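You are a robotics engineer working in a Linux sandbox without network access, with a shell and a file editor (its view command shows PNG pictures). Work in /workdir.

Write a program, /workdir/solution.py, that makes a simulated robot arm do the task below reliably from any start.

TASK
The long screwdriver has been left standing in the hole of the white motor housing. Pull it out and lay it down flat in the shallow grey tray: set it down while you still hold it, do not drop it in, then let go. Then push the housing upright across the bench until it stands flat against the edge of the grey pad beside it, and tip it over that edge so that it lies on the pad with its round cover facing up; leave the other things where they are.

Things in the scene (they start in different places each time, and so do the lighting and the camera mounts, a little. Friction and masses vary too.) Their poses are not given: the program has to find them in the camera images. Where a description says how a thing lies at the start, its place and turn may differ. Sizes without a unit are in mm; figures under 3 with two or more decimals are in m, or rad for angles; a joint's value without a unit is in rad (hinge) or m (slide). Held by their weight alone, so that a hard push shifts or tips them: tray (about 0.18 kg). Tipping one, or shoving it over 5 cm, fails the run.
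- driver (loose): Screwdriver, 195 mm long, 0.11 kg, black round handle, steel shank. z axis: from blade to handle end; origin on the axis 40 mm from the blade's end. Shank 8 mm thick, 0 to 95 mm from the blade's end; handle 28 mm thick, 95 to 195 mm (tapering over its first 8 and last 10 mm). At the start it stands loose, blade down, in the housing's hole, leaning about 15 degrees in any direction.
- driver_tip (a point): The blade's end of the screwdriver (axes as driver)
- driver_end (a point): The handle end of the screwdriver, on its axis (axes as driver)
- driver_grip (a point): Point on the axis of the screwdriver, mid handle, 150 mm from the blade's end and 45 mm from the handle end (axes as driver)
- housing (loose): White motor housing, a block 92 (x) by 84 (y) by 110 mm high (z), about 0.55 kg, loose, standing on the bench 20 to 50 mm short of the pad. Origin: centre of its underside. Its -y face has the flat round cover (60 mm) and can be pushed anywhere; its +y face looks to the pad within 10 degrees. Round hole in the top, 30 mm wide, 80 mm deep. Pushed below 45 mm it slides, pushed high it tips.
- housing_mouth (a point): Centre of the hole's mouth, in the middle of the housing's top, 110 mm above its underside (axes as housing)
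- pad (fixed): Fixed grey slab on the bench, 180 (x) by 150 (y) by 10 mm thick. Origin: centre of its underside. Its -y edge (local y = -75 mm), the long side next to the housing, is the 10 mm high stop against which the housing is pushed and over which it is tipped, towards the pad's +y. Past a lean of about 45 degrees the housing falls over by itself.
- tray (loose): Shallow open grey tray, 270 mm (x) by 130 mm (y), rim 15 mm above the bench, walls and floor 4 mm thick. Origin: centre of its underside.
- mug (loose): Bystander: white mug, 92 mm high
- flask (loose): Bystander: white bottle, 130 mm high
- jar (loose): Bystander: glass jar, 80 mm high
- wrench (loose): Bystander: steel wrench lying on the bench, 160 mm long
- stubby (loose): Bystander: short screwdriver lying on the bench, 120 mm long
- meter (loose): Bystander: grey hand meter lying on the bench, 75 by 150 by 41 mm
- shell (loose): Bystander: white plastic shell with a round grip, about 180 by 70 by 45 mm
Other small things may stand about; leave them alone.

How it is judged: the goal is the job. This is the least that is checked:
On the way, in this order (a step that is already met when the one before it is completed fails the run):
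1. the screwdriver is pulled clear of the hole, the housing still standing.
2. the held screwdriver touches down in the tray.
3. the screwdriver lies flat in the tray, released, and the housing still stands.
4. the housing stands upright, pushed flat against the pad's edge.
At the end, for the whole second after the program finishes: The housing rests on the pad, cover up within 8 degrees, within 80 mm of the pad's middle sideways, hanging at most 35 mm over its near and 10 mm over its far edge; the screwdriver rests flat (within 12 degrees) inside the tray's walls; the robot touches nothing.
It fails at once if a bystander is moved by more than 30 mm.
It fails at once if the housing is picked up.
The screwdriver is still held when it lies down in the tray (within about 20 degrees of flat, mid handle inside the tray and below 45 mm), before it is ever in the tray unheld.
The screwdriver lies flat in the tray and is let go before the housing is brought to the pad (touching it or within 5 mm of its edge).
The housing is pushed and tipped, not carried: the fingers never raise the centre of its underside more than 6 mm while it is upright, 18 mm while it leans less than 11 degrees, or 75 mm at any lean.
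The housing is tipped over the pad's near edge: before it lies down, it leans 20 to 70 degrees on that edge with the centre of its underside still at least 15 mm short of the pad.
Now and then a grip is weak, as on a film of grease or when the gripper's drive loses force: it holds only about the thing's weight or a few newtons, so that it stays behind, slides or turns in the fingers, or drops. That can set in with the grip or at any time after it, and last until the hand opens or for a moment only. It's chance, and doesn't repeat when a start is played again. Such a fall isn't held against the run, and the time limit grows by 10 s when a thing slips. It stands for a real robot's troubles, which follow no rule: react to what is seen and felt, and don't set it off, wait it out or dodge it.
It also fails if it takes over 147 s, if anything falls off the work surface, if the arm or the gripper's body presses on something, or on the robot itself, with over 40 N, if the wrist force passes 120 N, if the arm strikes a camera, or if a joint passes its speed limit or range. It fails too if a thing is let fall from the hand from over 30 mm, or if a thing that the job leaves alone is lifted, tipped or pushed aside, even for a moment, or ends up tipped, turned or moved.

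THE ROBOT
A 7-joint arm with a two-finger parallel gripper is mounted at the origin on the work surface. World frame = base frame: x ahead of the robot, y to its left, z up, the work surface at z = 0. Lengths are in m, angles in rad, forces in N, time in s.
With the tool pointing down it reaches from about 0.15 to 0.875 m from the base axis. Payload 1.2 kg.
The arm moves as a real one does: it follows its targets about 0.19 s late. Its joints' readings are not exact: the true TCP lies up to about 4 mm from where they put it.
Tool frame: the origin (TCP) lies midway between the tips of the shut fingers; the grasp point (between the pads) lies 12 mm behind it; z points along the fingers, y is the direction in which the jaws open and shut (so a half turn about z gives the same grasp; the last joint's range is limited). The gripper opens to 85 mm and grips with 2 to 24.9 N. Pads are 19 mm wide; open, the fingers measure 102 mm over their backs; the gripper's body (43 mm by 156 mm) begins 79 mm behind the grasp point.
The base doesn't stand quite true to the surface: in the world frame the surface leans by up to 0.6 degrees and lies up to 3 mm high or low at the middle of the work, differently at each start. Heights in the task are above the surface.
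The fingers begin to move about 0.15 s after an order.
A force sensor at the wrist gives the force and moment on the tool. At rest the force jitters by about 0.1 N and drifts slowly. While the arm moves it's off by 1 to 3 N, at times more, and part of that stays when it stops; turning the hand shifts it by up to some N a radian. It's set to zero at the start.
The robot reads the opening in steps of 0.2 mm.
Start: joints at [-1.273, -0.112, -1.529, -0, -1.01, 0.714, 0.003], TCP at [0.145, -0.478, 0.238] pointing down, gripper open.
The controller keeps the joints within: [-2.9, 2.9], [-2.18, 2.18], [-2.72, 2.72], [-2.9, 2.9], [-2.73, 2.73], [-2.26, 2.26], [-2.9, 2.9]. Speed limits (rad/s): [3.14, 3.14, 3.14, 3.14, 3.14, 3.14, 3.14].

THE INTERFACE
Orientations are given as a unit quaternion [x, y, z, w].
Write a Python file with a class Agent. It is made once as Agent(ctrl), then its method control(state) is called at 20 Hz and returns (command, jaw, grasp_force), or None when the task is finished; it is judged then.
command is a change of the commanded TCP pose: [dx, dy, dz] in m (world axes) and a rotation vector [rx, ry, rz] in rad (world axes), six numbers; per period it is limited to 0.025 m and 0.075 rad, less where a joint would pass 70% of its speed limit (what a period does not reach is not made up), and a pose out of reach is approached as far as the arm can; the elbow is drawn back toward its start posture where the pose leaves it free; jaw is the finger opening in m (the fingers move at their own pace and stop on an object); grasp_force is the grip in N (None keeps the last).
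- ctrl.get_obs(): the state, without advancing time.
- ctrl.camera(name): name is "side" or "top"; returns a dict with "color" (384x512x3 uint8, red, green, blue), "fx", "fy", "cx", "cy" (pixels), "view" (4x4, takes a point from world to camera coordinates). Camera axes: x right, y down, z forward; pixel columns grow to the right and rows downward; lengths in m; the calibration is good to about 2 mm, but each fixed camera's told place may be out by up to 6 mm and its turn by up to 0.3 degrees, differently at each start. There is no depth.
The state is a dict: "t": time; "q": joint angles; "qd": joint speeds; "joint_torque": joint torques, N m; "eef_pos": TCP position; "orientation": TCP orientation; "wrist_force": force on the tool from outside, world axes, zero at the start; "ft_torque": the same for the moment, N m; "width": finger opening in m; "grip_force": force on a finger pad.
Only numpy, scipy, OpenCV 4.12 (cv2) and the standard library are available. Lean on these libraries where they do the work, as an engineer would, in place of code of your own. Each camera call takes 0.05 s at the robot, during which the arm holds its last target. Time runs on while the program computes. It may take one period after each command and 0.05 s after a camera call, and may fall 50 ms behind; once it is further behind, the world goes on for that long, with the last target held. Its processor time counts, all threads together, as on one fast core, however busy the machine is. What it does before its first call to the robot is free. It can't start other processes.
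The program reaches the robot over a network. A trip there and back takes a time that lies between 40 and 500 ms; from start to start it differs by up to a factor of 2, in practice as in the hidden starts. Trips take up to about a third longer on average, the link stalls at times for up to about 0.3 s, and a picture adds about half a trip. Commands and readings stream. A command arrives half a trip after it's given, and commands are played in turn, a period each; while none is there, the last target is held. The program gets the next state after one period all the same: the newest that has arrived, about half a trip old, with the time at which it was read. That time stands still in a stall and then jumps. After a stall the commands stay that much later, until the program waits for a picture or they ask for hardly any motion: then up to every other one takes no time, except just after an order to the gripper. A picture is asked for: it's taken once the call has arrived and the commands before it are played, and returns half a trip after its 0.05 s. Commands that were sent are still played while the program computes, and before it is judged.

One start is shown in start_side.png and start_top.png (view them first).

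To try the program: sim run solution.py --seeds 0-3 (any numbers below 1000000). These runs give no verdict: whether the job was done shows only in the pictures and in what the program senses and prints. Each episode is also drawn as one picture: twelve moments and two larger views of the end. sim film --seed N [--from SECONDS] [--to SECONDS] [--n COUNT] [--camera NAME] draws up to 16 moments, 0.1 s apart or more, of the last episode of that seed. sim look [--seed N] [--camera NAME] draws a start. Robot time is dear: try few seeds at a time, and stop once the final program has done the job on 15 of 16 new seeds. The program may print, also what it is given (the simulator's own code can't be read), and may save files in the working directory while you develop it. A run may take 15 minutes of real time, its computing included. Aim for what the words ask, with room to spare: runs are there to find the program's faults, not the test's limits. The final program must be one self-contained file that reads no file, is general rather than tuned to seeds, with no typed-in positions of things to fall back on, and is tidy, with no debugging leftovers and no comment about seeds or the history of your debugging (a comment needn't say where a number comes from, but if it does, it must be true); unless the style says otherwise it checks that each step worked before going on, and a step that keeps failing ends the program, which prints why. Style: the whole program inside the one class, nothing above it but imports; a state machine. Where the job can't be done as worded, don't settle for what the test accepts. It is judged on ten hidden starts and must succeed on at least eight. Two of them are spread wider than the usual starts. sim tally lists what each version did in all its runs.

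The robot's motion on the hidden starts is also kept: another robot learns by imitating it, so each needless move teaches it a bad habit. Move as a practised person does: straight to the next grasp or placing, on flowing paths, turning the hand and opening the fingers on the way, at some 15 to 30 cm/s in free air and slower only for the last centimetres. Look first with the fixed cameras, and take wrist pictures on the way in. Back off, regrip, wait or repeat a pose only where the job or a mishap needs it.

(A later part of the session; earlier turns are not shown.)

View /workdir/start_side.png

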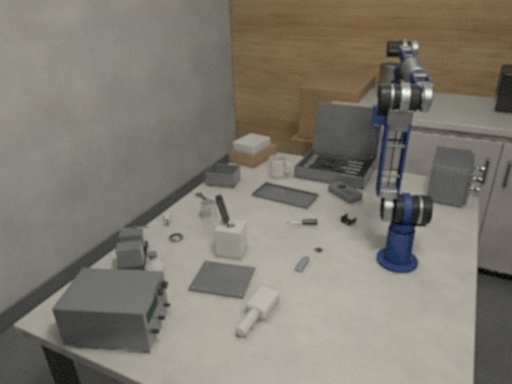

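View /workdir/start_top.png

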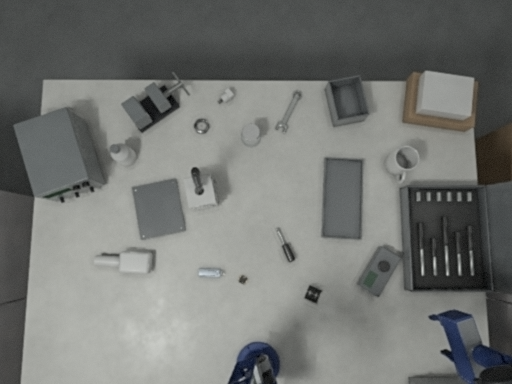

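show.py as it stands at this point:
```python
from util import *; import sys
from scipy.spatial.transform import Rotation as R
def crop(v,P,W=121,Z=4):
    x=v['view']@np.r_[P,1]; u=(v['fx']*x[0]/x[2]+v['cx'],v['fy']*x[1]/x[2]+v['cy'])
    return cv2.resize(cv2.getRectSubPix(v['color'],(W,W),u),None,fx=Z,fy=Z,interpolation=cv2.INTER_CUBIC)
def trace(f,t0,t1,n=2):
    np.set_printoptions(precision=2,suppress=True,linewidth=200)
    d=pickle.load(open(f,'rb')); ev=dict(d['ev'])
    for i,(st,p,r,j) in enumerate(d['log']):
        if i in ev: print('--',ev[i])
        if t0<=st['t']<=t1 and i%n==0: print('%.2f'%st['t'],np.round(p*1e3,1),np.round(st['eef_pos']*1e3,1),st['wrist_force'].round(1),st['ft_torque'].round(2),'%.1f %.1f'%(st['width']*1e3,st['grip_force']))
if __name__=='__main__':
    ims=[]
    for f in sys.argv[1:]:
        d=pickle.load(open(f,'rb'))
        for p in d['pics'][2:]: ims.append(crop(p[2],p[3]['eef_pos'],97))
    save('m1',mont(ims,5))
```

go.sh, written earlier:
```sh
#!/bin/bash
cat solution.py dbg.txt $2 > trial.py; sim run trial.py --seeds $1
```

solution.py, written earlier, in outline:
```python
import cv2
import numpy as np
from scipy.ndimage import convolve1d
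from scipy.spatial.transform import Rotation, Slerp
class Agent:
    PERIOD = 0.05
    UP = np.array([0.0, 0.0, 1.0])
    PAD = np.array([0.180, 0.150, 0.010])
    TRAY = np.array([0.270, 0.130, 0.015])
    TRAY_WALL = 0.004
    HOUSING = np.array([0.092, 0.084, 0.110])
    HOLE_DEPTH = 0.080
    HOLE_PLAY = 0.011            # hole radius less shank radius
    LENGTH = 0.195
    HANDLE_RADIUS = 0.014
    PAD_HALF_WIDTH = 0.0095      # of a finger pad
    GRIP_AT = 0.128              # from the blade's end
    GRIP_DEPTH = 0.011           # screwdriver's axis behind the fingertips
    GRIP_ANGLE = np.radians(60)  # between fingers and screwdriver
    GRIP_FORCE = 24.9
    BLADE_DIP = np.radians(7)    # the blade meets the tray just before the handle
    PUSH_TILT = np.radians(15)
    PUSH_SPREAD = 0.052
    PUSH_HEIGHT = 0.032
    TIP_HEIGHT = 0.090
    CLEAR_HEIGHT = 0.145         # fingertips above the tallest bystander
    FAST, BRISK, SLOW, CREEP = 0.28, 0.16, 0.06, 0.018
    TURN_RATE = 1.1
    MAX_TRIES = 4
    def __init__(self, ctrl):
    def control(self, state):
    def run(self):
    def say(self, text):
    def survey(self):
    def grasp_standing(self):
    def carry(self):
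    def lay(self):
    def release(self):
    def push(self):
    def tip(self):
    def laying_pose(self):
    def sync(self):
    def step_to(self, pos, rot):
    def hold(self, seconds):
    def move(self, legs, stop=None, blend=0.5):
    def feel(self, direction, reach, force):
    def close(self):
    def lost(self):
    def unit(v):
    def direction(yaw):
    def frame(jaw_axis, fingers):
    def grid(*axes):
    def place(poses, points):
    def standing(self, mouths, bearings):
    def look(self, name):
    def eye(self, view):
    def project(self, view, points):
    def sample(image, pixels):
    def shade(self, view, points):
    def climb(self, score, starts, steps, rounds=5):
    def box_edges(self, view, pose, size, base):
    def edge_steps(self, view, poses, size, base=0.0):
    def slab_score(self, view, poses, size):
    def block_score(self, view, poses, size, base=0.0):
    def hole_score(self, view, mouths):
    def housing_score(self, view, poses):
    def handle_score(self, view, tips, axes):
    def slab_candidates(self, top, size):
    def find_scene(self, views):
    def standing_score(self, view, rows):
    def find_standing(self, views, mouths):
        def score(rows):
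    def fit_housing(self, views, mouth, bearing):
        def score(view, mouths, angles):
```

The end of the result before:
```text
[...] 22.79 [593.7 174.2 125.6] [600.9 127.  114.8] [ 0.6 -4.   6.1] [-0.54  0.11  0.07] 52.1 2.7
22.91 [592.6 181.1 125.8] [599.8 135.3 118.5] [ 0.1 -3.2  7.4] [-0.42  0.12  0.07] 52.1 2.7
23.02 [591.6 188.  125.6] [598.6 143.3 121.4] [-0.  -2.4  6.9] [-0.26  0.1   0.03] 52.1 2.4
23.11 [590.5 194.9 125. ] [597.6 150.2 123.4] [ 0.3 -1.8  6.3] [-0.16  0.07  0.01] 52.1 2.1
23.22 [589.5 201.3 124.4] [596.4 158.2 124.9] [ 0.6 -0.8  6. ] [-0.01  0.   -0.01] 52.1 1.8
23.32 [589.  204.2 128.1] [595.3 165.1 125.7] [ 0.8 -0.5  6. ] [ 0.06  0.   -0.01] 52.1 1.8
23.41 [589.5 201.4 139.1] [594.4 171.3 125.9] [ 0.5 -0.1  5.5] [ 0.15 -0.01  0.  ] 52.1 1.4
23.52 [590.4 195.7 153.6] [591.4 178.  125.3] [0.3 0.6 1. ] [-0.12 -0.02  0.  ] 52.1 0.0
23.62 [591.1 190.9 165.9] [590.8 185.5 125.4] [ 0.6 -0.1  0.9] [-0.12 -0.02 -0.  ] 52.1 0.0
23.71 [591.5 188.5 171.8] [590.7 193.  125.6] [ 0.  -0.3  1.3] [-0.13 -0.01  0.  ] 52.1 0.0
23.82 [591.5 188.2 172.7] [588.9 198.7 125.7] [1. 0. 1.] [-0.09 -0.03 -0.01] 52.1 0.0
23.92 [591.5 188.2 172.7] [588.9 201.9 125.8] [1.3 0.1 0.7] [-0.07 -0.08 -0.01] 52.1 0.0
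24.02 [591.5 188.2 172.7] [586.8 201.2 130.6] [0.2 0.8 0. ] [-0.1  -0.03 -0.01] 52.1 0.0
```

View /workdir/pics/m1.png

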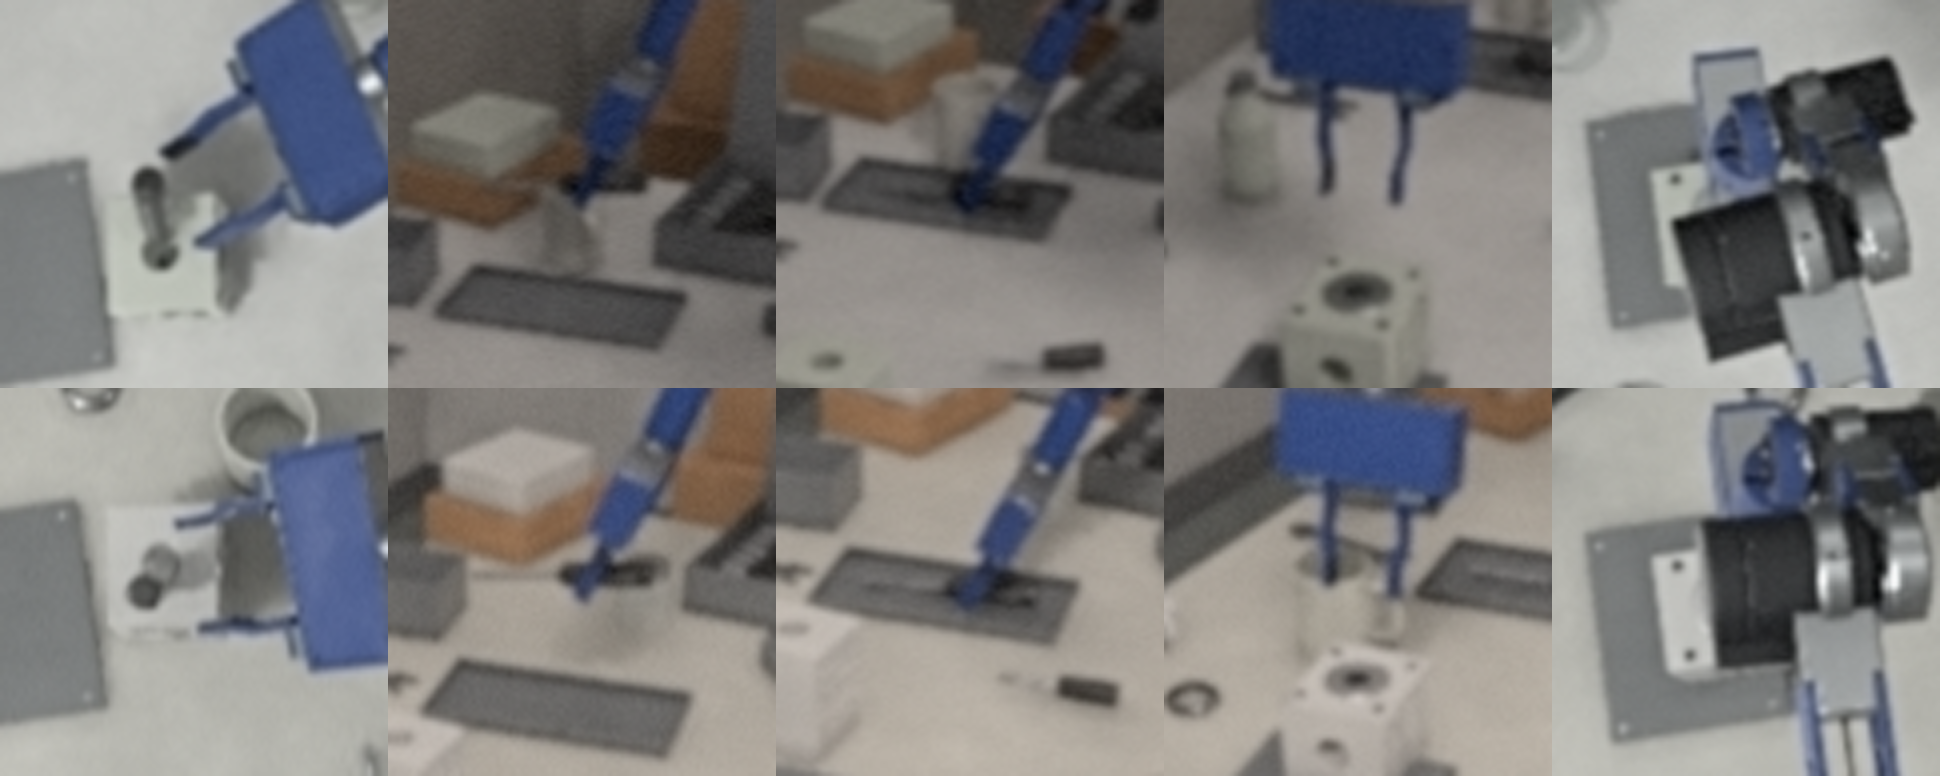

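```bash
cd /workdir; cat > show_hand.txt <<'E'
    def lay(s):
        eye=s.eye(s.empty[0]); 
        p=np.array([.5,.3,.6]); y=s.unit(eye-p); z=s.unit(np.cross(y,[1,0,0]))
        if z[1]<0: z=-z
        yield from s.move([(np.array([.55,0,.4]),None,.25),(p,s.frame(y,z),.25)])
        yield from s.hold(.8)
        for i in range(3): s.look('top')
        f=[]
        s.sync()
        pos,rot=s.laying_pose()
        yield from s.move([(np.array([.55,0,.4]),None,.25),(pos+s.UP*.1,rot,.25),(pos+s.UP*.008,rot,.1)])
        yield from s.hold(1.5)
        yield from s.move([(pos-s.UP*.012,rot,.003)])
        yield from s.hold(1)
        return None
E
./go.sh 2 show_hand.txt; f=$(ls -t logs/r*.pkl|head -1); cat > t4.py <<'E'
from show import *; from solution import *
d=pickle.load(open(sys.argv[1],'rb'))
a=Agent(None); ims=[]
pp=d['pics'][-3:]; v=dict(pp[-1][2],name='top'); v['color']=np.mean([p[2]['color'] for p in pp],0).astype(np.uint8); st=pp[-1][3]; Rr=R.from_quat(st['orientation'])
x=np.arange(-.13,.1,.00025); z=np.arange(.08,-.19,-.00025); g=a.grid(z,x)
uv=a.project(v,Rr.apply(np.c_[g[:,1],0*g[:,0]+.0,g[:,0]])+st['eef_pos']).reshape(len(z),len(x),2).astype(np.float32)
im=cv2.remap(v['color'],uv,None,cv2.INTER_CUBIC); im=np.clip(im*1.6,0,255).astype(np.uint8)
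for i in range(0,len(z),40):
  for j in range(0,len(x),40): cv2.circle(im,(j,i),1,(255,0,0),-1)
cv2.circle(im,(520,320),4,(0,255,0),-1)
tip,ax=d['held']; T=lambda p:(int((p[0]+.13)*4000),int((.08-p[2])*4000)); cv2.line(im,T(tip),T(tip+ax*.195),(0,255,0),1)
save('m1',im)
t=d['log'][-1][0]['t']; trace(sys.argv[1],t-8.5,t,3)
E
python3 t4.py $f
```

View /workdir/pics/m1.png

```text
seed 2: ran (33.98 s, 0.16 s of it while the program computed)
  peaks (forces smoothed over 0.04 s; joint_speed as a share of its limit): {'wrist_N': 14.16, 'joint_speed': 0.55}
  printed:
      0.00 s  survey
      0.97 s  grasp_standing
    hand top 0.7996552586555481
      7.38 s  carry
     11.82 s  lay
    logs/r17224_6489.pkl to_arm [-11.4   6.2  -0. ]
seed 2 drawn, picture: /workdir/pics/film_28_2.png
1 run
-- grasp_standing
-- carry
-- lay
23.78 [ 537.2 -307.6   19.5] [ 537.3 -307.7   19.5] [-0.9  1.6 -0.2] [0.01 0.26 0.01] 26.5 24.9
23.93 [ 537.2 -307.6   19.5] [ 537.3 -307.7   19.5] [-1.   1.5 -0.3] [0.01 0.29 0.02] 26.5 24.9
24.08 [ 537.2 -307.6   19.5] [ 537.3 -307.8   19.5] [-0.7  1.7 -0. ] [0.   0.27 0.01] 26.5 24.9
24.23 [ 537.2 -307.6   19.4] [ 537.3 -307.8   19.5] [-0.9  1.6 -0.2] [0.   0.27 0.01] 26.5 24.9
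24.38 [ 537.2 -307.6   19.1] [ 537.3 -307.8   19.5] [-0.8  1.7 -0.1] [0.   0.28 0.01] 26.5 24.9
24.53 [ 537.2 -307.6   18.7] [ 537.3 -307.8   19.5] [-0.9  1.7 -0.1] [0.02 0.27 0.01] 26.5 24.9
24.68 [ 537.2 -307.6   18.3] [ 537.3 -307.8   19.5] [-1.   1.9 -0.3] [-0.    0.27  0.02] 26.5 24.9
24.82 [ 537.2 -307.6   17.8] [ 537.3 -307.7   19.4] [-0.9  1.7 -0.1] [0.01 0.28 0.02] 26.5 24.9
24.98 [ 537.2 -307.6   17.4] [ 537.3 -307.8   19.2] [-0.8  1.5 -0.1] [-0.01  0.29  0.01] 26.5 24.9
25.13 [ 537.2 -307.6   16.9] [ 537.2 -307.6   18.8] [-0.6  1.6 -0.1] [ 0.    0.27 -0.  ] 26.5 24.9
25.27 [ 537.2 -307.6   16.5] [ 537.1 -307.5   18.2] [-0.8  1.6 -0.3] [0.   0.28 0.01] 26.5 24.9
25.43 [ 537.2 -307.6   16. ] [ 537.  -307.4   17.7] [-1.   1.6 -0.4] [-0.    0.29  0.02] 26.5 24.9
25.58 [ 537.2 -307.6   15.6] [ 537.2 -307.5   17.4] [-0.7  1.7 -0.2] [-0.    0.27  0.  ] 26.5 24.9
25.73 [ 537.2 -307.6   15.1] [ 537.2 -307.6   17. ] [-0.8  1.8 -0.5] [0.   0.27 0.02] 26.5 24.9
25.88 [ 537.2 -307.6   14.7] [ 537.2 -307.6   16.5] [-0.5  1.7 -0.6] [0.01 0.28 0.01] 26.5 24.9
26.03 [ 537.2 -307.6   14.2] [ 537.2 -307.6   16.1] [-0.5  1.7 -0.4] [-0.01  0.28  0.01] 26.5 24.9
26.18 [ 537.2 -307.6   13.8] [ 537.2 -307.6   15.6] [-0.8  1.5 -0.4] [0.   0.28 0.01] 26.5 24.9
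26.33 [ 537.2 -307.6   13.3] [ 537.3 -307.6   15.2] [-0.9  1.7 -0.2] [0.   0.28 0.01] 26.5 24.9
26.48 [ 537.2 -307.6   12.9] [ 537.3 -307.6   14.7] [-0.7  1.5 -0.4] [-0.01  0.26  0.  ] 26.5 24.9
26.63 [ 537.2 -307.6   12.4] [ 537.3 -307.6   14.3] [-0.7  1.4 -0.4] [0.01 0.28 0.02] 26.5 24.9
26.78 [ 537.2 -307.6   12. ] [ 537.3 -307.6   13.8] [-0.7  1.2 -0.4] [ 0.01  0.28 -0.  ] 26.5 24.9
26.92 [ 537.2 -307.6   11.5] [ 537.3 -307.6   13.4] [-1.   1.3 -0.4] [-0.    0.27  0.01] 26.5 24.9
27.08 [ 537.2 -307.6   11.1] [ 537.3 -307.6   12.9] [-0.8  1.5 -0.6] [-0.    0.28  0.01] 26.5 24.9
27.23 [ 537.2 -307.6   10.6] [ 537.2 -307.7   12.5] [-0.3  1.3 -0.7] [-0.01  0.28  0.03] 26.5 24.9
27.38 [ 537.2 -307.6   10.2] [ 537.2 -307.7   12. ] [-0.9  1.6 -0.8] [-0.01  0.28  0.03] 26.5 24.9
27.53 [ 537.2 -307.6    9.7] [ 537.2 -307.7   11.6] [-0.9  1.1 -0.7] [ 0.01  0.29 -0.  ] 26.5 24.9
27.68 [ 537.2 -307.6    9.3] [ 537.2 -307.7   11.1] [-0.6  1.6 -0.3] [-0.    0.27  0.01] 26.5 24.9
27.83 [ 537.2 -307.6    8.8] [ 537.2 -307.7   10.7] [-0.9  1.5 -0.3] [-0.    0.27 -0.01] 26.5 24.9
27.98 [ 537.2 -307.6    8.4] [ 537.2 -307.7   10.2] [-0.6  1.7 -0.6] [-0.    0.27  0.01] 26.5 24.9
28.12 [ 537.2 -307.6    7.9] [ 537.2 -307.7    9.8] [-0.8  1.7 -0.6] [-0.    0.26 -0.  ] 26.5 24.9
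28.28 [ 537.2 -307.6    7.5] [ 537.2 -307.7    9.3] [-1.   1.5 -0.5] [-0.    0.26  0.01] 26.5 24.9
28.36 [ 537.2 -307.6    7. ] [ 537.2 -307.7    9.1] [-0.8  1.7 -0.5] [0.   0.28 0.01] 26.5 24.9
28.58 [ 537.2 -307.6    6.6] [ 537.2 -307.6    8.4] [-0.5  1.5 -0.4] [-0.    0.28  0.02] 26.5 24.9
28.73 [ 537.2 -307.6    6.1] [ 537.3 -307.6    8. ] [-0.2  1.5 -0.3] [0.   0.28 0.01] 26.5 24.9
28.88 [ 537.2 -307.6    5.7] [ 537.3 -307.6    7.6] [-1.   1.7  0.2] [0.01 0.26 0.01] 26.5 25.2
29.02 [ 537.2 -307.6    5.2] [ 537.3 -307.6    7.5] [-1.6  1.9  1.1] [0.04 0.3  0.03] 26.5 25.7
29.18 [ 537.2 -307.6    4.8] [ 537.7 -307.8    7.5] [-1.4  1.9  2.2] [0.09 0.26 0.05] 26.5 26.1
29.33 [ 537.2 -307.6    4.3] [ 538.  -308.     7.4] [-1.8  2.1  3.8] [0.14 0.22 0.07] 26.5 27.0
29.48 [ 537.2 -307.6    3.9] [ 538.3 -308.2    7.3] [-2.   2.7  5.5] [0.18 0.15 0.07] 26.5 27.8
29.63 [ 537.2 -307.6    3.4] [ 538.6 -308.4    7.2] [-2.5  2.5  6.5] [0.23 0.1  0.09] 26.5 28.4
29.77 [ 537.2 -307.6    3. ] [ 538.8 -308.6    7.2] [-2.7  2.7  7.1] [0.25 0.07 0.11] 26.5 28.7
29.93 [ 537.2 -307.6    2.5] [ 539.1 -308.7    7.2] [-2.9  2.6  7.6] [0.26 0.07 0.11] 26.5 29.1
30.08 [ 537.2 -307.6    2.1] [ 539.4 -308.9    7.2] [-3.3  2.7  8.6] [0.27 0.04 0.11] 26.5 29.4
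30.23 [ 537.2 -307.6    1.6] [ 539.8 -309.1    7.2] [-3.2  2.7  9.1] [0.27 0.04 0.14] 26.5 29.6
30.38 [ 537.2 -307.6    1.2] [ 540.2 -309.3    7.2] [-3.1  2.6  9.2] [0.27 0.04 0.12] 26.5 29.8
30.53 [ 537.2 -307.6    0.7] [ 540.5 -309.4    7.2] [-3.2  2.8  9.1] [0.26 0.04 0.12] 26.5 29.8
30.68 [ 537.2 -307.6    0.3] [ 540.7 -309.5    7.1] [-3.7  2.9 10.9] [0.31 0.02 0.13] 26.5 30.4
30.83 [ 537.2 -307.6   -0.2] [ 541.1 -309.8    7.1] [-3.4  2.8 10.4] [ 0.32 -0.04  0.14] 26.5 30.4
30.98 [ 537.2 -307.6   -0.4] [ 541.4 -309.9    7.1] [-3.7  2.7 11.6] [ 0.34 -0.07  0.15] 26.5 30.9
31.13 [ 537.2 -307.6   -0.5] [ 541.7 -310.1    7.1] [-3.5  2.8 12.3] [ 0.36 -0.1   0.15] 26.5 31.2
31.28 [ 537.2 -307.6   -0.5] [ 542.  -310.3    7.1] [-3.7  3.1 12.7] [ 0.39 -0.13  0.16] 26.5 31.6
31.42 [ 537.2 -307.6   -0.5] [ 542.3 -310.4    7.1] [-3.9  3.2 13.5] [ 0.4  -0.15  0.17] 26.5 31.9
31.58 [ 537.2 -307.6   -0.5] [ 542.5 -310.5    7.1] [-4.   3.1 14. ] [ 0.42 -0.15  0.17] 26.5 32.1
31.73 [ 537.2 -307.6   -0.5] [ 542.6 -310.6    7.1] [-4.1  3.3 14.1] [ 0.43 -0.15  0.19] 26.5 32.1
31.88 [ 537.2 -307.6   -0.5] [ 542.6 -310.6    7.1] [-3.7  3.4 14. ] [ 0.42 -0.17  0.18] 26.5 32.1
32.03 [ 537.2 -307.6   -0.5] [ 542.6 -310.6    7.1] [-4.   3.5 14. ] [ 0.41 -0.16  0.18] 26.5 32.1
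32.18 [ 537.2 -307.6   -0.5] [ 542.6 -310.6    7.1] [-4.   3.5 13.9] [ 0.43 -0.16  0.18] 26.5 32.1
```

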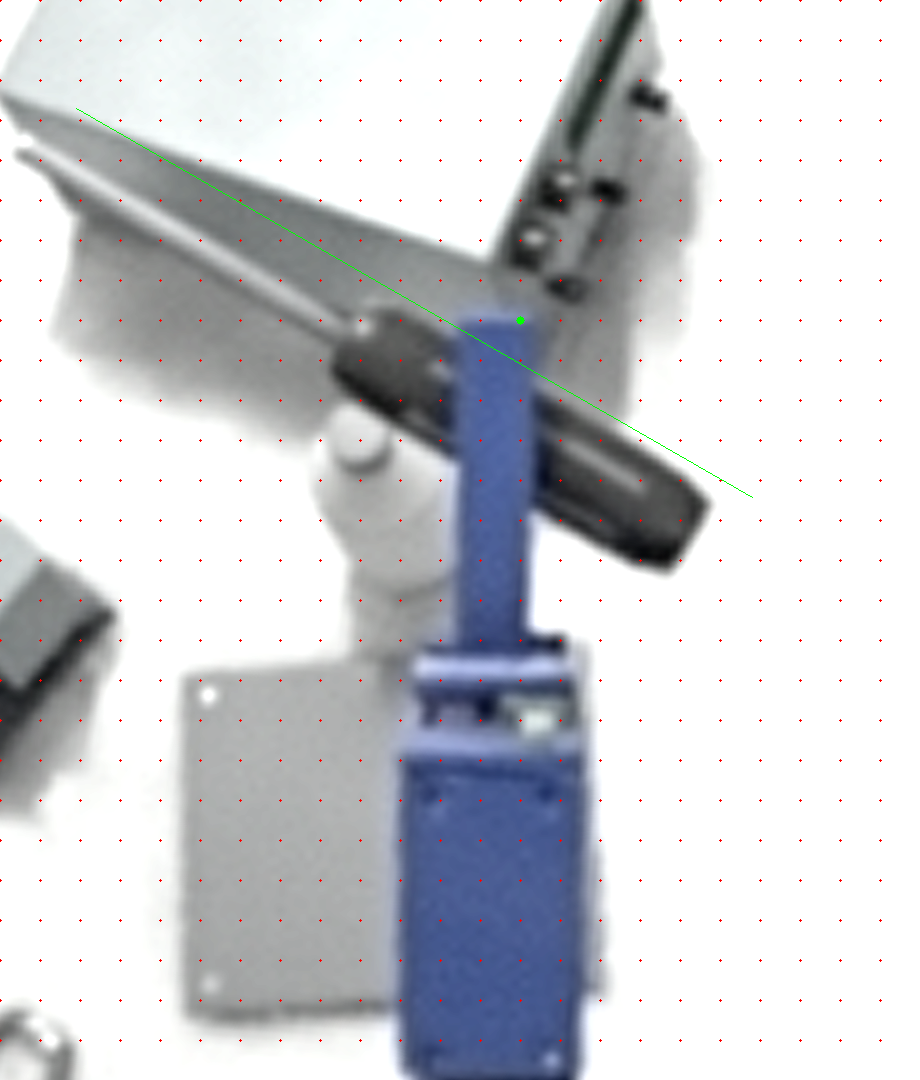

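```bash
cd /workdir; cat > t5.py <<'E'
from show import *; from solution import *
ims=[]
class C:
    def camera(s,n): return s.v
    def get_obs(s): return s.o
for f in sys.argv[1:]:
    d=pickle.load(open(f,'rb')); c=C(); a=Agent(c); p=d['pics'][2]; c.v,c.o=p[2],p[3]; v=a.look('top'); a.sync(); o=a.hand_offset(v); print(o*1e3)
    ctr=a.project(v,a.pos+a.rot.apply([0,0,-.05])); Z=6;W=105
    for img in (v['color'],np.clip(v['blue']*400+30,0,255).astype(np.uint8)[...,None].repeat(3,2)):
        im=cv2.resize(cv2.getRectSubPix(img,(W,W),tuple(ctr)),None,fx=Z,fy=Z,interpolation=cv2.INTER_CUBIC)
        T=lambda x:tuple(np.round((a.project(v,x)-ctr+W/2)*Z-.5).astype(int))
        h=c.o['width']/2
        for x in np.vstack([a.grid([-0.0215, 0.0215], [-0.078, 0.078], a.BODY if hasattr(a,'BODY') else [-0.163, -0.091]),a.grid([-.0095,.0095],[-h-.004,h+.004],[0])]): cv2.circle(im,T(a.pos+o+a.rot.apply(x)),2,(255,0,0),-1)
        t,ax=d['driver']; cv2.line(im,T(t+.095*ax),T(t+.195*ax),(0,255,0),1); cv2.circle(im,T(np.r_[d['housing'][:2],.11]),2,(0,255,0),-1)
        ims.append(im)
save('m1',mont(ims[::2]+ims[1::2],3))
E
python3 t5.py logs/r*.pkl
```

View /workdir/pics/m1.png

```text
hand top 0.8605784773826599
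[0.05934104 2.88989161 0.        ]
hand top 0.8948168754577637
[ 6.48705693 -5.57114777  0.        ]
hand top 0.7996552586555481
[11.41703494 -6.19044535  0.        ]
```

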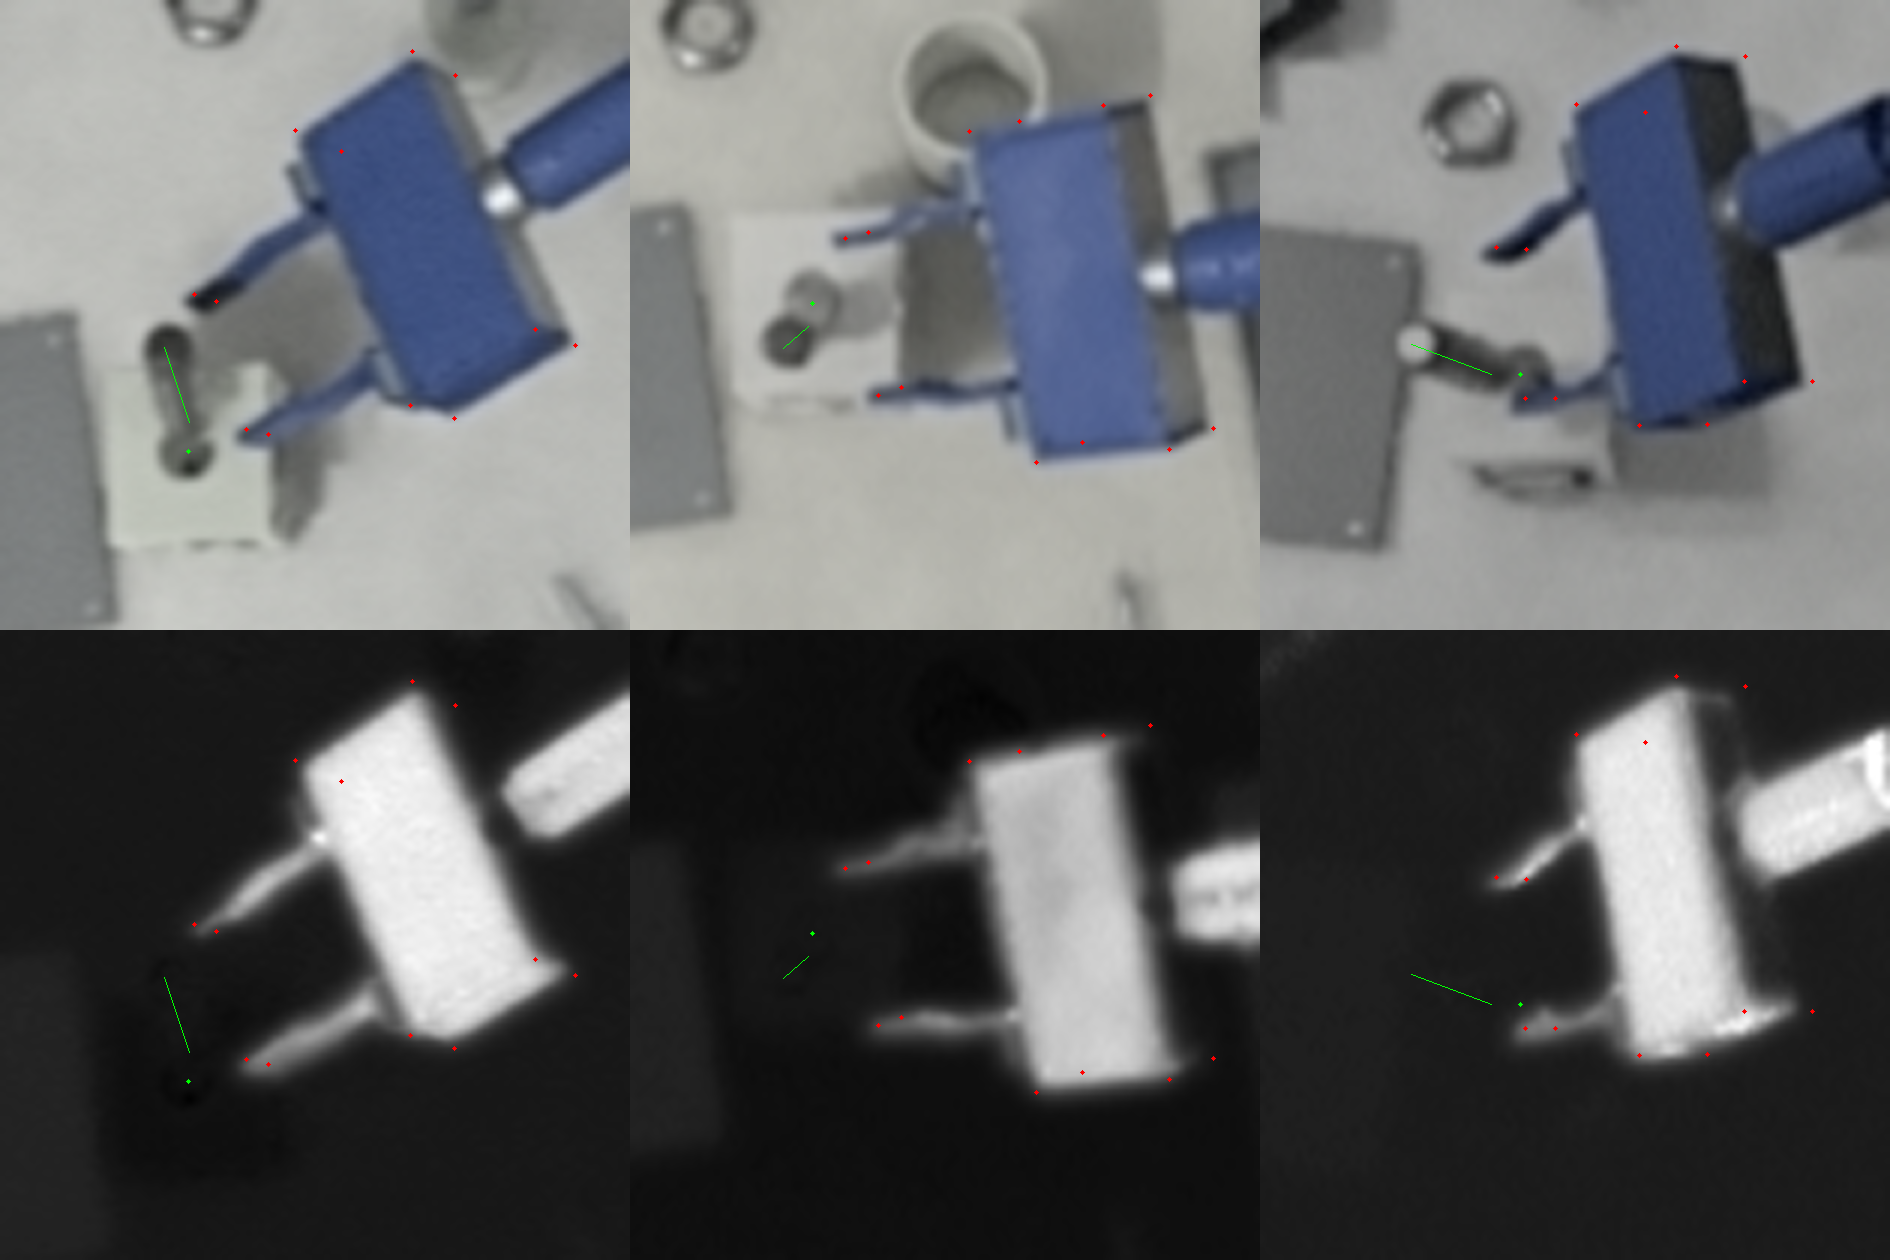

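```bash
cd /workdir; python3 -c "
from show import *
trace('logs/r17224_6489.pkl',3.9,9.2)"; python3 show.py logs/r17224_6489.pkl; sim film --seed 2 --from 5.2 --to 8.2 --n 16 --camera top
```

View /workdir/pics/m1.png

```text
-- grasp_standing
3.94 [611.2  82.2 219.9] [502.8 -48.6 227.1] [ 1.   0.5 -0.3] [-0.24 -0.05 -0.01] 70.1 0.0
4.04 [622.8 100.4 216.1] [520.7 -27.1 226.5] [ 1.2 -0.7 -1. ] [-0.23 -0.06 -0.01] 70.1 0.0
4.14 [628.  115.3 208.8] [538.6  -5.6 226. ] [-0.9 -0.3 -0.6] [-0.24 -0.04 -0.01] 70.1 0.0
4.24 [627.9 127.4 198.9] [556.5  15.9 225.5] [-0.1 -0.5 -0.8] [-0.25 -0.05 -0.01] 70.1 0.0
4.34 [625.9 137.2 189. ] [574.4  37.4 224.9] [ 0.4 -0.2 -0.6] [-0.25 -0.07 -0.01] 70.1 0.0
4.44 [624.3 143.9 182. ] [591.7  58.7 224. ] [ 0.1 -0.2 -0.9] [-0.26 -0.06 -0.02] 70.1 0.0
4.54 [623.5 147.2 178.5] [606.8  78.8 221.8] [-0.4 -0.4 -0.5] [-0.27 -0.08 -0.02] 70.1 0.0
4.62 [623.3 148.1 177.7] [615.7  94.2 218.7] [ 0.  -0.6 -0.2] [-0.27 -0.08 -0.02] 70.1 0.0
4.74 [623.3 148.1 177.6] [623.6 111.5 212. ] [ 0.3 -0.3 -0.6] [-0.3  -0.05 -0.03] 70.1 0.0
4.84 [623.3 148.1 177.6] [626.5 123.3 205.1] [ 0.3  0.8 -0.7] [-0.28 -0.06 -0.02] 70.1 0.0
4.94 [622.9 144.7 181.6] [625.5 132.6 196. ] [ 0.1 -0.2 -1. ] [-0.3  -0.07  0.  ] 70.1 0.0
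5.62 [622.  146.6 179.9] [622.9 144.7 181.6] [-0.1 -0.3 -0.6] [-0.3  -0.07 -0.01] 70.1 0.0
5.73 [619.7 151.7 175.3] [622.8 144.8 181.6] [-0.2 -0.1 -0.5] [-0.3  -0.07 -0.01] 70.1 0.0
5.83 [616.6 158.7 169.1] [622.8 144.9 181.6] [-0.1 -0.2 -0.4] [-0.32 -0.07 -0.02] 70.1 0.0
5.92 [613.4 165.8 162.8] [622.7 144.9 181.6] [-0.2 -0.2 -0.5] [-0.29 -0.06 -0.01] 70.1 0.0
6.03 [610.2 172.9 156.5] [622.7 145.  181.5] [-0.3  0.  -0.4] [-0.3  -0.07 -0.  ] 70.1 0.0
6.13 [607.2 179.5 150.6] [622.5 145.7 180.9] [-0.1 -0.3 -0.5] [-0.29 -0.07 -0.01] 70.1 0.0
6.23 [605.3 183.8 146.8] [621.5 147.6 178.7] [ 0.1 -0.4 -0.6] [-0.3  -0.06  0.  ] 70.1 0.0
6.33 [604.7 185.  145.6] [619.9 150.4 175. ] [ 0.2 -0.3 -0.7] [-0.29 -0.06  0.02] 70.1 0.0
6.42 [604.7 185.1 145.6] [617.7 155.4 169.8] [ 0.3 -0.8 -0.9] [-0.32 -0.08 -0.02] 70.1 0.0
6.53 [604.7 185.1 145.6] [614.  163.9 164.1] [ 0.4 -0.8 -1.1] [-0.3  -0.05 -0.01] 70.1 0.0
6.63 [604.7 185.1 145.6] [610.  173.7 157.5] [-0.5 -0.6 -1. ] [-0.3  -0.07 -0.02] 70.1 0.0
6.73 [604.7 185.1 145.6] [606.1 182.5 152.4] [ 0.2  0.8 -0.9] [-0.25 -0.03 -0.01] 70.1 0.0
6.83 [604.7 185.1 145.6] [605.  185.2 148.5] [ 0.2 -0.1 -0.6] [-0.3  -0.06 -0.01] 70.1 0.0
6.92 [604.7 185.1 145.6] [604.4 186.2 147.1] [ 0.2  0.2 -0.4] [-0.3  -0.06  0.  ] 70.1 0.0
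7.03 [604.7 185.1 145.6] [604.5 186.3 146.6] [ 0.1  0.2 -0.8] [-0.29 -0.06  0.01] 65.6 0.0
7.12 [604.7 185.1 145.6] [604.5 186.3 146.4] [ 0.1 -0.2 -0.6] [-0.3  -0.07 -0.  ] 53.8 0.0
7.23 [604.7 185.1 145.6] [604.5 186.3 146.3] [-0.1 -0.4 -0.5] [-0.29 -0.07 -0.  ] 40.0 0.0
7.33 [604.7 185.1 145.6] [604.8 186.  146.3] [-0.1 -0.3 -0.6] [-0.3  -0.11 -0.06] 28.0 0.3
-- carry
7.42 [604.7 185.1 145.8] [604.9 185.9 146.4] [-0.   0.1 -0.7] [-0.26 -0.12 -0.03] 26.6 24.6
7.52 [604.6 185.4 147.4] [605.  185.8 146.4] [ 0.3  0.3 -0.7] [-0.23 -0.17 -0.05] 26.6 24.7
7.63 [604.5 185.9 151.4] [604.9 185.7 146.4] [ 0.3  0.2 -0.8] [-0.22 -0.17 -0.06] 26.6 24.7
7.72 [604.4 186.8 158.3] [604.9 185.7 146.4] [ 0.4  0.3 -0.5] [-0.21 -0.18 -0.04] 26.6 24.7
7.83 [604.1 188.2 168.9] [604.9 185.7 146.4] [ 0.5  0.2 -0.6] [-0.2  -0.17 -0.06] 26.6 24.7
7.92 [603.8 190.2 184.1] [605.  185.6 146.4] [ 0.3  0.4 -0.7] [-0.2  -0.16 -0.05] 26.6 24.7
8.03 [603.4 192.8 203.3] [605.  185.6 146.4] [ 0.4  0.4 -0.3] [-0.21 -0.18 -0.05] 26.6 24.7
8.13 [602.9 195.6 224.7] [604.7 185.5 146.9] [ 0.1 -0.1 -1.8] [-0.4  -0.15 -0.03] 26.6 24.7
8.23 [602.4 198.5 246.5] [603.6 185.6 149.4] [ 0.1 -0.2 -2.1] [-0.43 -0.15 -0.02] 26.6 24.6
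8.32 [601.8 200.5 267.4] [601.6 186.1 155.2] [ 0.4 -0.1 -2.3] [-0.43 -0.16 -0.05] 26.6 24.6
8.43 [600.7 197.5 283.8] [602.1 187.7 168.6] [ 0.5 -0.6 -2.4] [-0.43 -0.11 -0.  ] 26.6 24.6
8.53 [598.8 185.6 292. ] [602.5 189.8 182.9] [ 0.6 -0.5 -2.2] [-0.42 -0.08  0.01] 26.6 24.6
8.63 [596.  164.8 291.9] [602.7 193.  203.5] [ 0.3 -0.5 -2.4] [-0.41 -0.09 -0.02] 26.6 24.6
8.73 [592.8 138.9 287.2] [602.6 195.9 224.4] [ 1.1 -0.5 -3.1] [-0.41 -0.11  0.  ] 26.6 24.6
8.83 [589.4 112.  281.6] [602.2 198.7 245.8] [-0.4 -0.6 -1.4] [-0.39 -0.09 -0.02] 26.6 24.6
8.93 [586.1  85.2 276. ] [601.5 199.7 265.6] [-0.1  0.3 -2. ] [-0.39 -0.08 -0.  ] 26.6 24.6
9.03 [582.7  58.3 270.4] [600.2 196.2 281.1] [-0.4  0.5 -1.7] [-0.32 -0.08 -0.01] 26.6 24.6
9.13 [579.4  31.4 264.7] [597.8 185.  288.9] [ 0.1 -0.2 -2. ] [-0.32 -0.08 -0.03] 26.6 24.6
-- lay
picture: /workdir/pics/part_0_2.png
```

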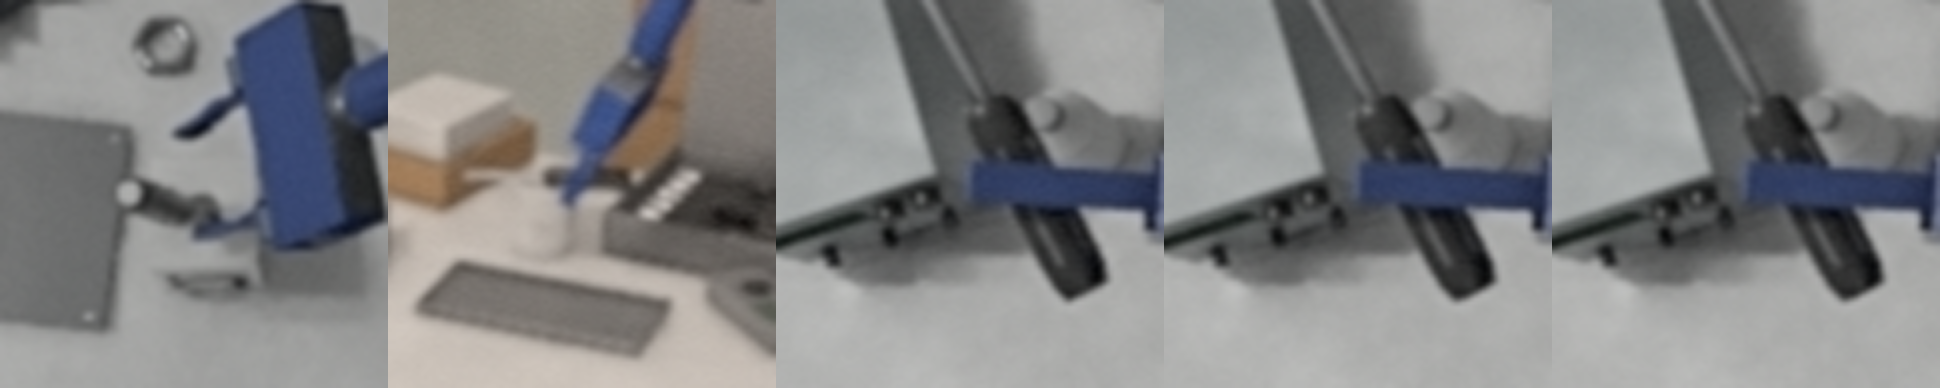

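```bash
cd /workdir; cat > fith.py <<'E'
from show import *; from solution import *
from scipy.optimize import minimize
np.set_printoptions(precision=3,suppress=True,linewidth=200)
class C:
    def camera(s,n): return s.v
    def get_obs(s): return s.o
c=C(); a=Agent(c); V=[]
for f in glob.glob('logs/r*.pkl'):
    d=pickle.load(open(f,'rb')); p=d['pics'][2]; c.v,c.o=p[2],p[3]; V.append((a.look('top'),c.o))
L,PP=pickle.load(open('logs/explore.pkl','rb'))
for k,n in((0,'top'),(1,'top')):
    c.v,c.o=PP[k][1 if n=='top' else 2],PP[k][0]; V.append((a.look(n),c.o))
def fit(view,o,q,only=None):
    hx,hy,z0,z1,f0,f1,fv=q; a.obs=o;a.sync(); zoom,slack,half=5,6,o['width']/2
    body=a.grid([-hx,hx],[-hy,hy],[-z1,-z0])
    parts=[(a.grid([-.0095,.0095],[s*(half+f0-.002),s*(half+f0+.002)],[-.033,0]),fv) for s in(-1,1)]
    parts+=[(a.grid([-.0095,.0095],[s*(half+f1-.002),s*(half+f1+.002)],[-z0,-.033]),fv) for s in(-1,1)]
    parts+=[(body,1.)]
    if a.rot.inv().apply(a.eye(view)-a.pos)[2]<-z1: parts.append((body[::2],0.))
    px=[a.project(view,a.pos+a.rot.apply(p)) for p,_ in parts]
    ref=a.project(view,a.pos+a.rot.apply(a.grid([-.02,.02],[-.078,.078],[-.165,.01]))); low,high=ref.min(0)-3,ref.max(0)+3
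    size=((high-low)*zoom).astype(int); m=np.zeros(size[::-1]*4,np.float32)
    for cs,(_,v) in zip(px,parts): cv2.fillConvexPoly(m,cv2.convexHull(np.int32(((cs-low)*zoom*4+1.5)*16)),v,shift=4)
    m=cv2.GaussianBlur(cv2.resize(m,tuple(size),interpolation=cv2.INTER_AREA),(0,0),zoom*.9)
    cols,rows=(np.arange(n+2*slack*zoom)/zoom-slack+b for n,b in zip(size,low))
    seen=a.sample(np.clip(view['blue'],0,.3),np.stack(np.meshgrid(cols,rows),-1))
    mask=cv2.dilate((m>.3).astype(np.uint8),np.ones((6*zoom,6*zoom),np.uint8)).astype(np.float32)
    r=cv2.matchTemplate(seen,m,cv2.TM_CCOEFF_NORMED,mask=mask); _,v,_,at=cv2.minMaxLoc(r)
    return v,(np.array(at)/zoom-slack),m,seen[at[1]:at[1]+size[1],at[0]:at[0]+size[0]]
q0=np.array([.0195,.0755,.097,.168,.0045,.008,1.]); sc=np.array([.002]*6+[.2])
f=lambda x:-np.mean([fit(v,o,q0+x*sc)[0] for v,o in V])
print(f(np.zeros(7)))
r=minimize(f,np.zeros(7),method='Nelder-Mead',options=dict(maxfev=200,initial_simplex=np.vstack([np.zeros(7),np.eye(7)]))); q=q0+r.x*sc; print(r.fun,q*1e3)
ims=[]
for v,o in V:
    s,at,m,seen=fit(v,o,q); print(s,at); im=np.zeros((520,520,3),np.uint8); x=np.dstack([m*255,seen*850,seen*850]).clip(0,255)[:520,:520]; im[:x.shape[0],:x.shape[1]]=x; ims.append(im)
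save('m1',mont(ims,3))
E
python3 fith.py
```

View /workdir/pics/m1.png

```text
-0.9319072842597962
-0.9590552687644959 [ 20.078  76.343  93.513 170.437   4.772   8.946 844.371]
0.9782469868659973 [ 0.4 -1.8]
0.9467287063598633 [ 0.8 -3.2]
0.9688754081726074 [-2.2  1. ]
0.9611829519271851 [-0.8 -1.2]
0.9402422904968262 [-0.6 -1.4]
```

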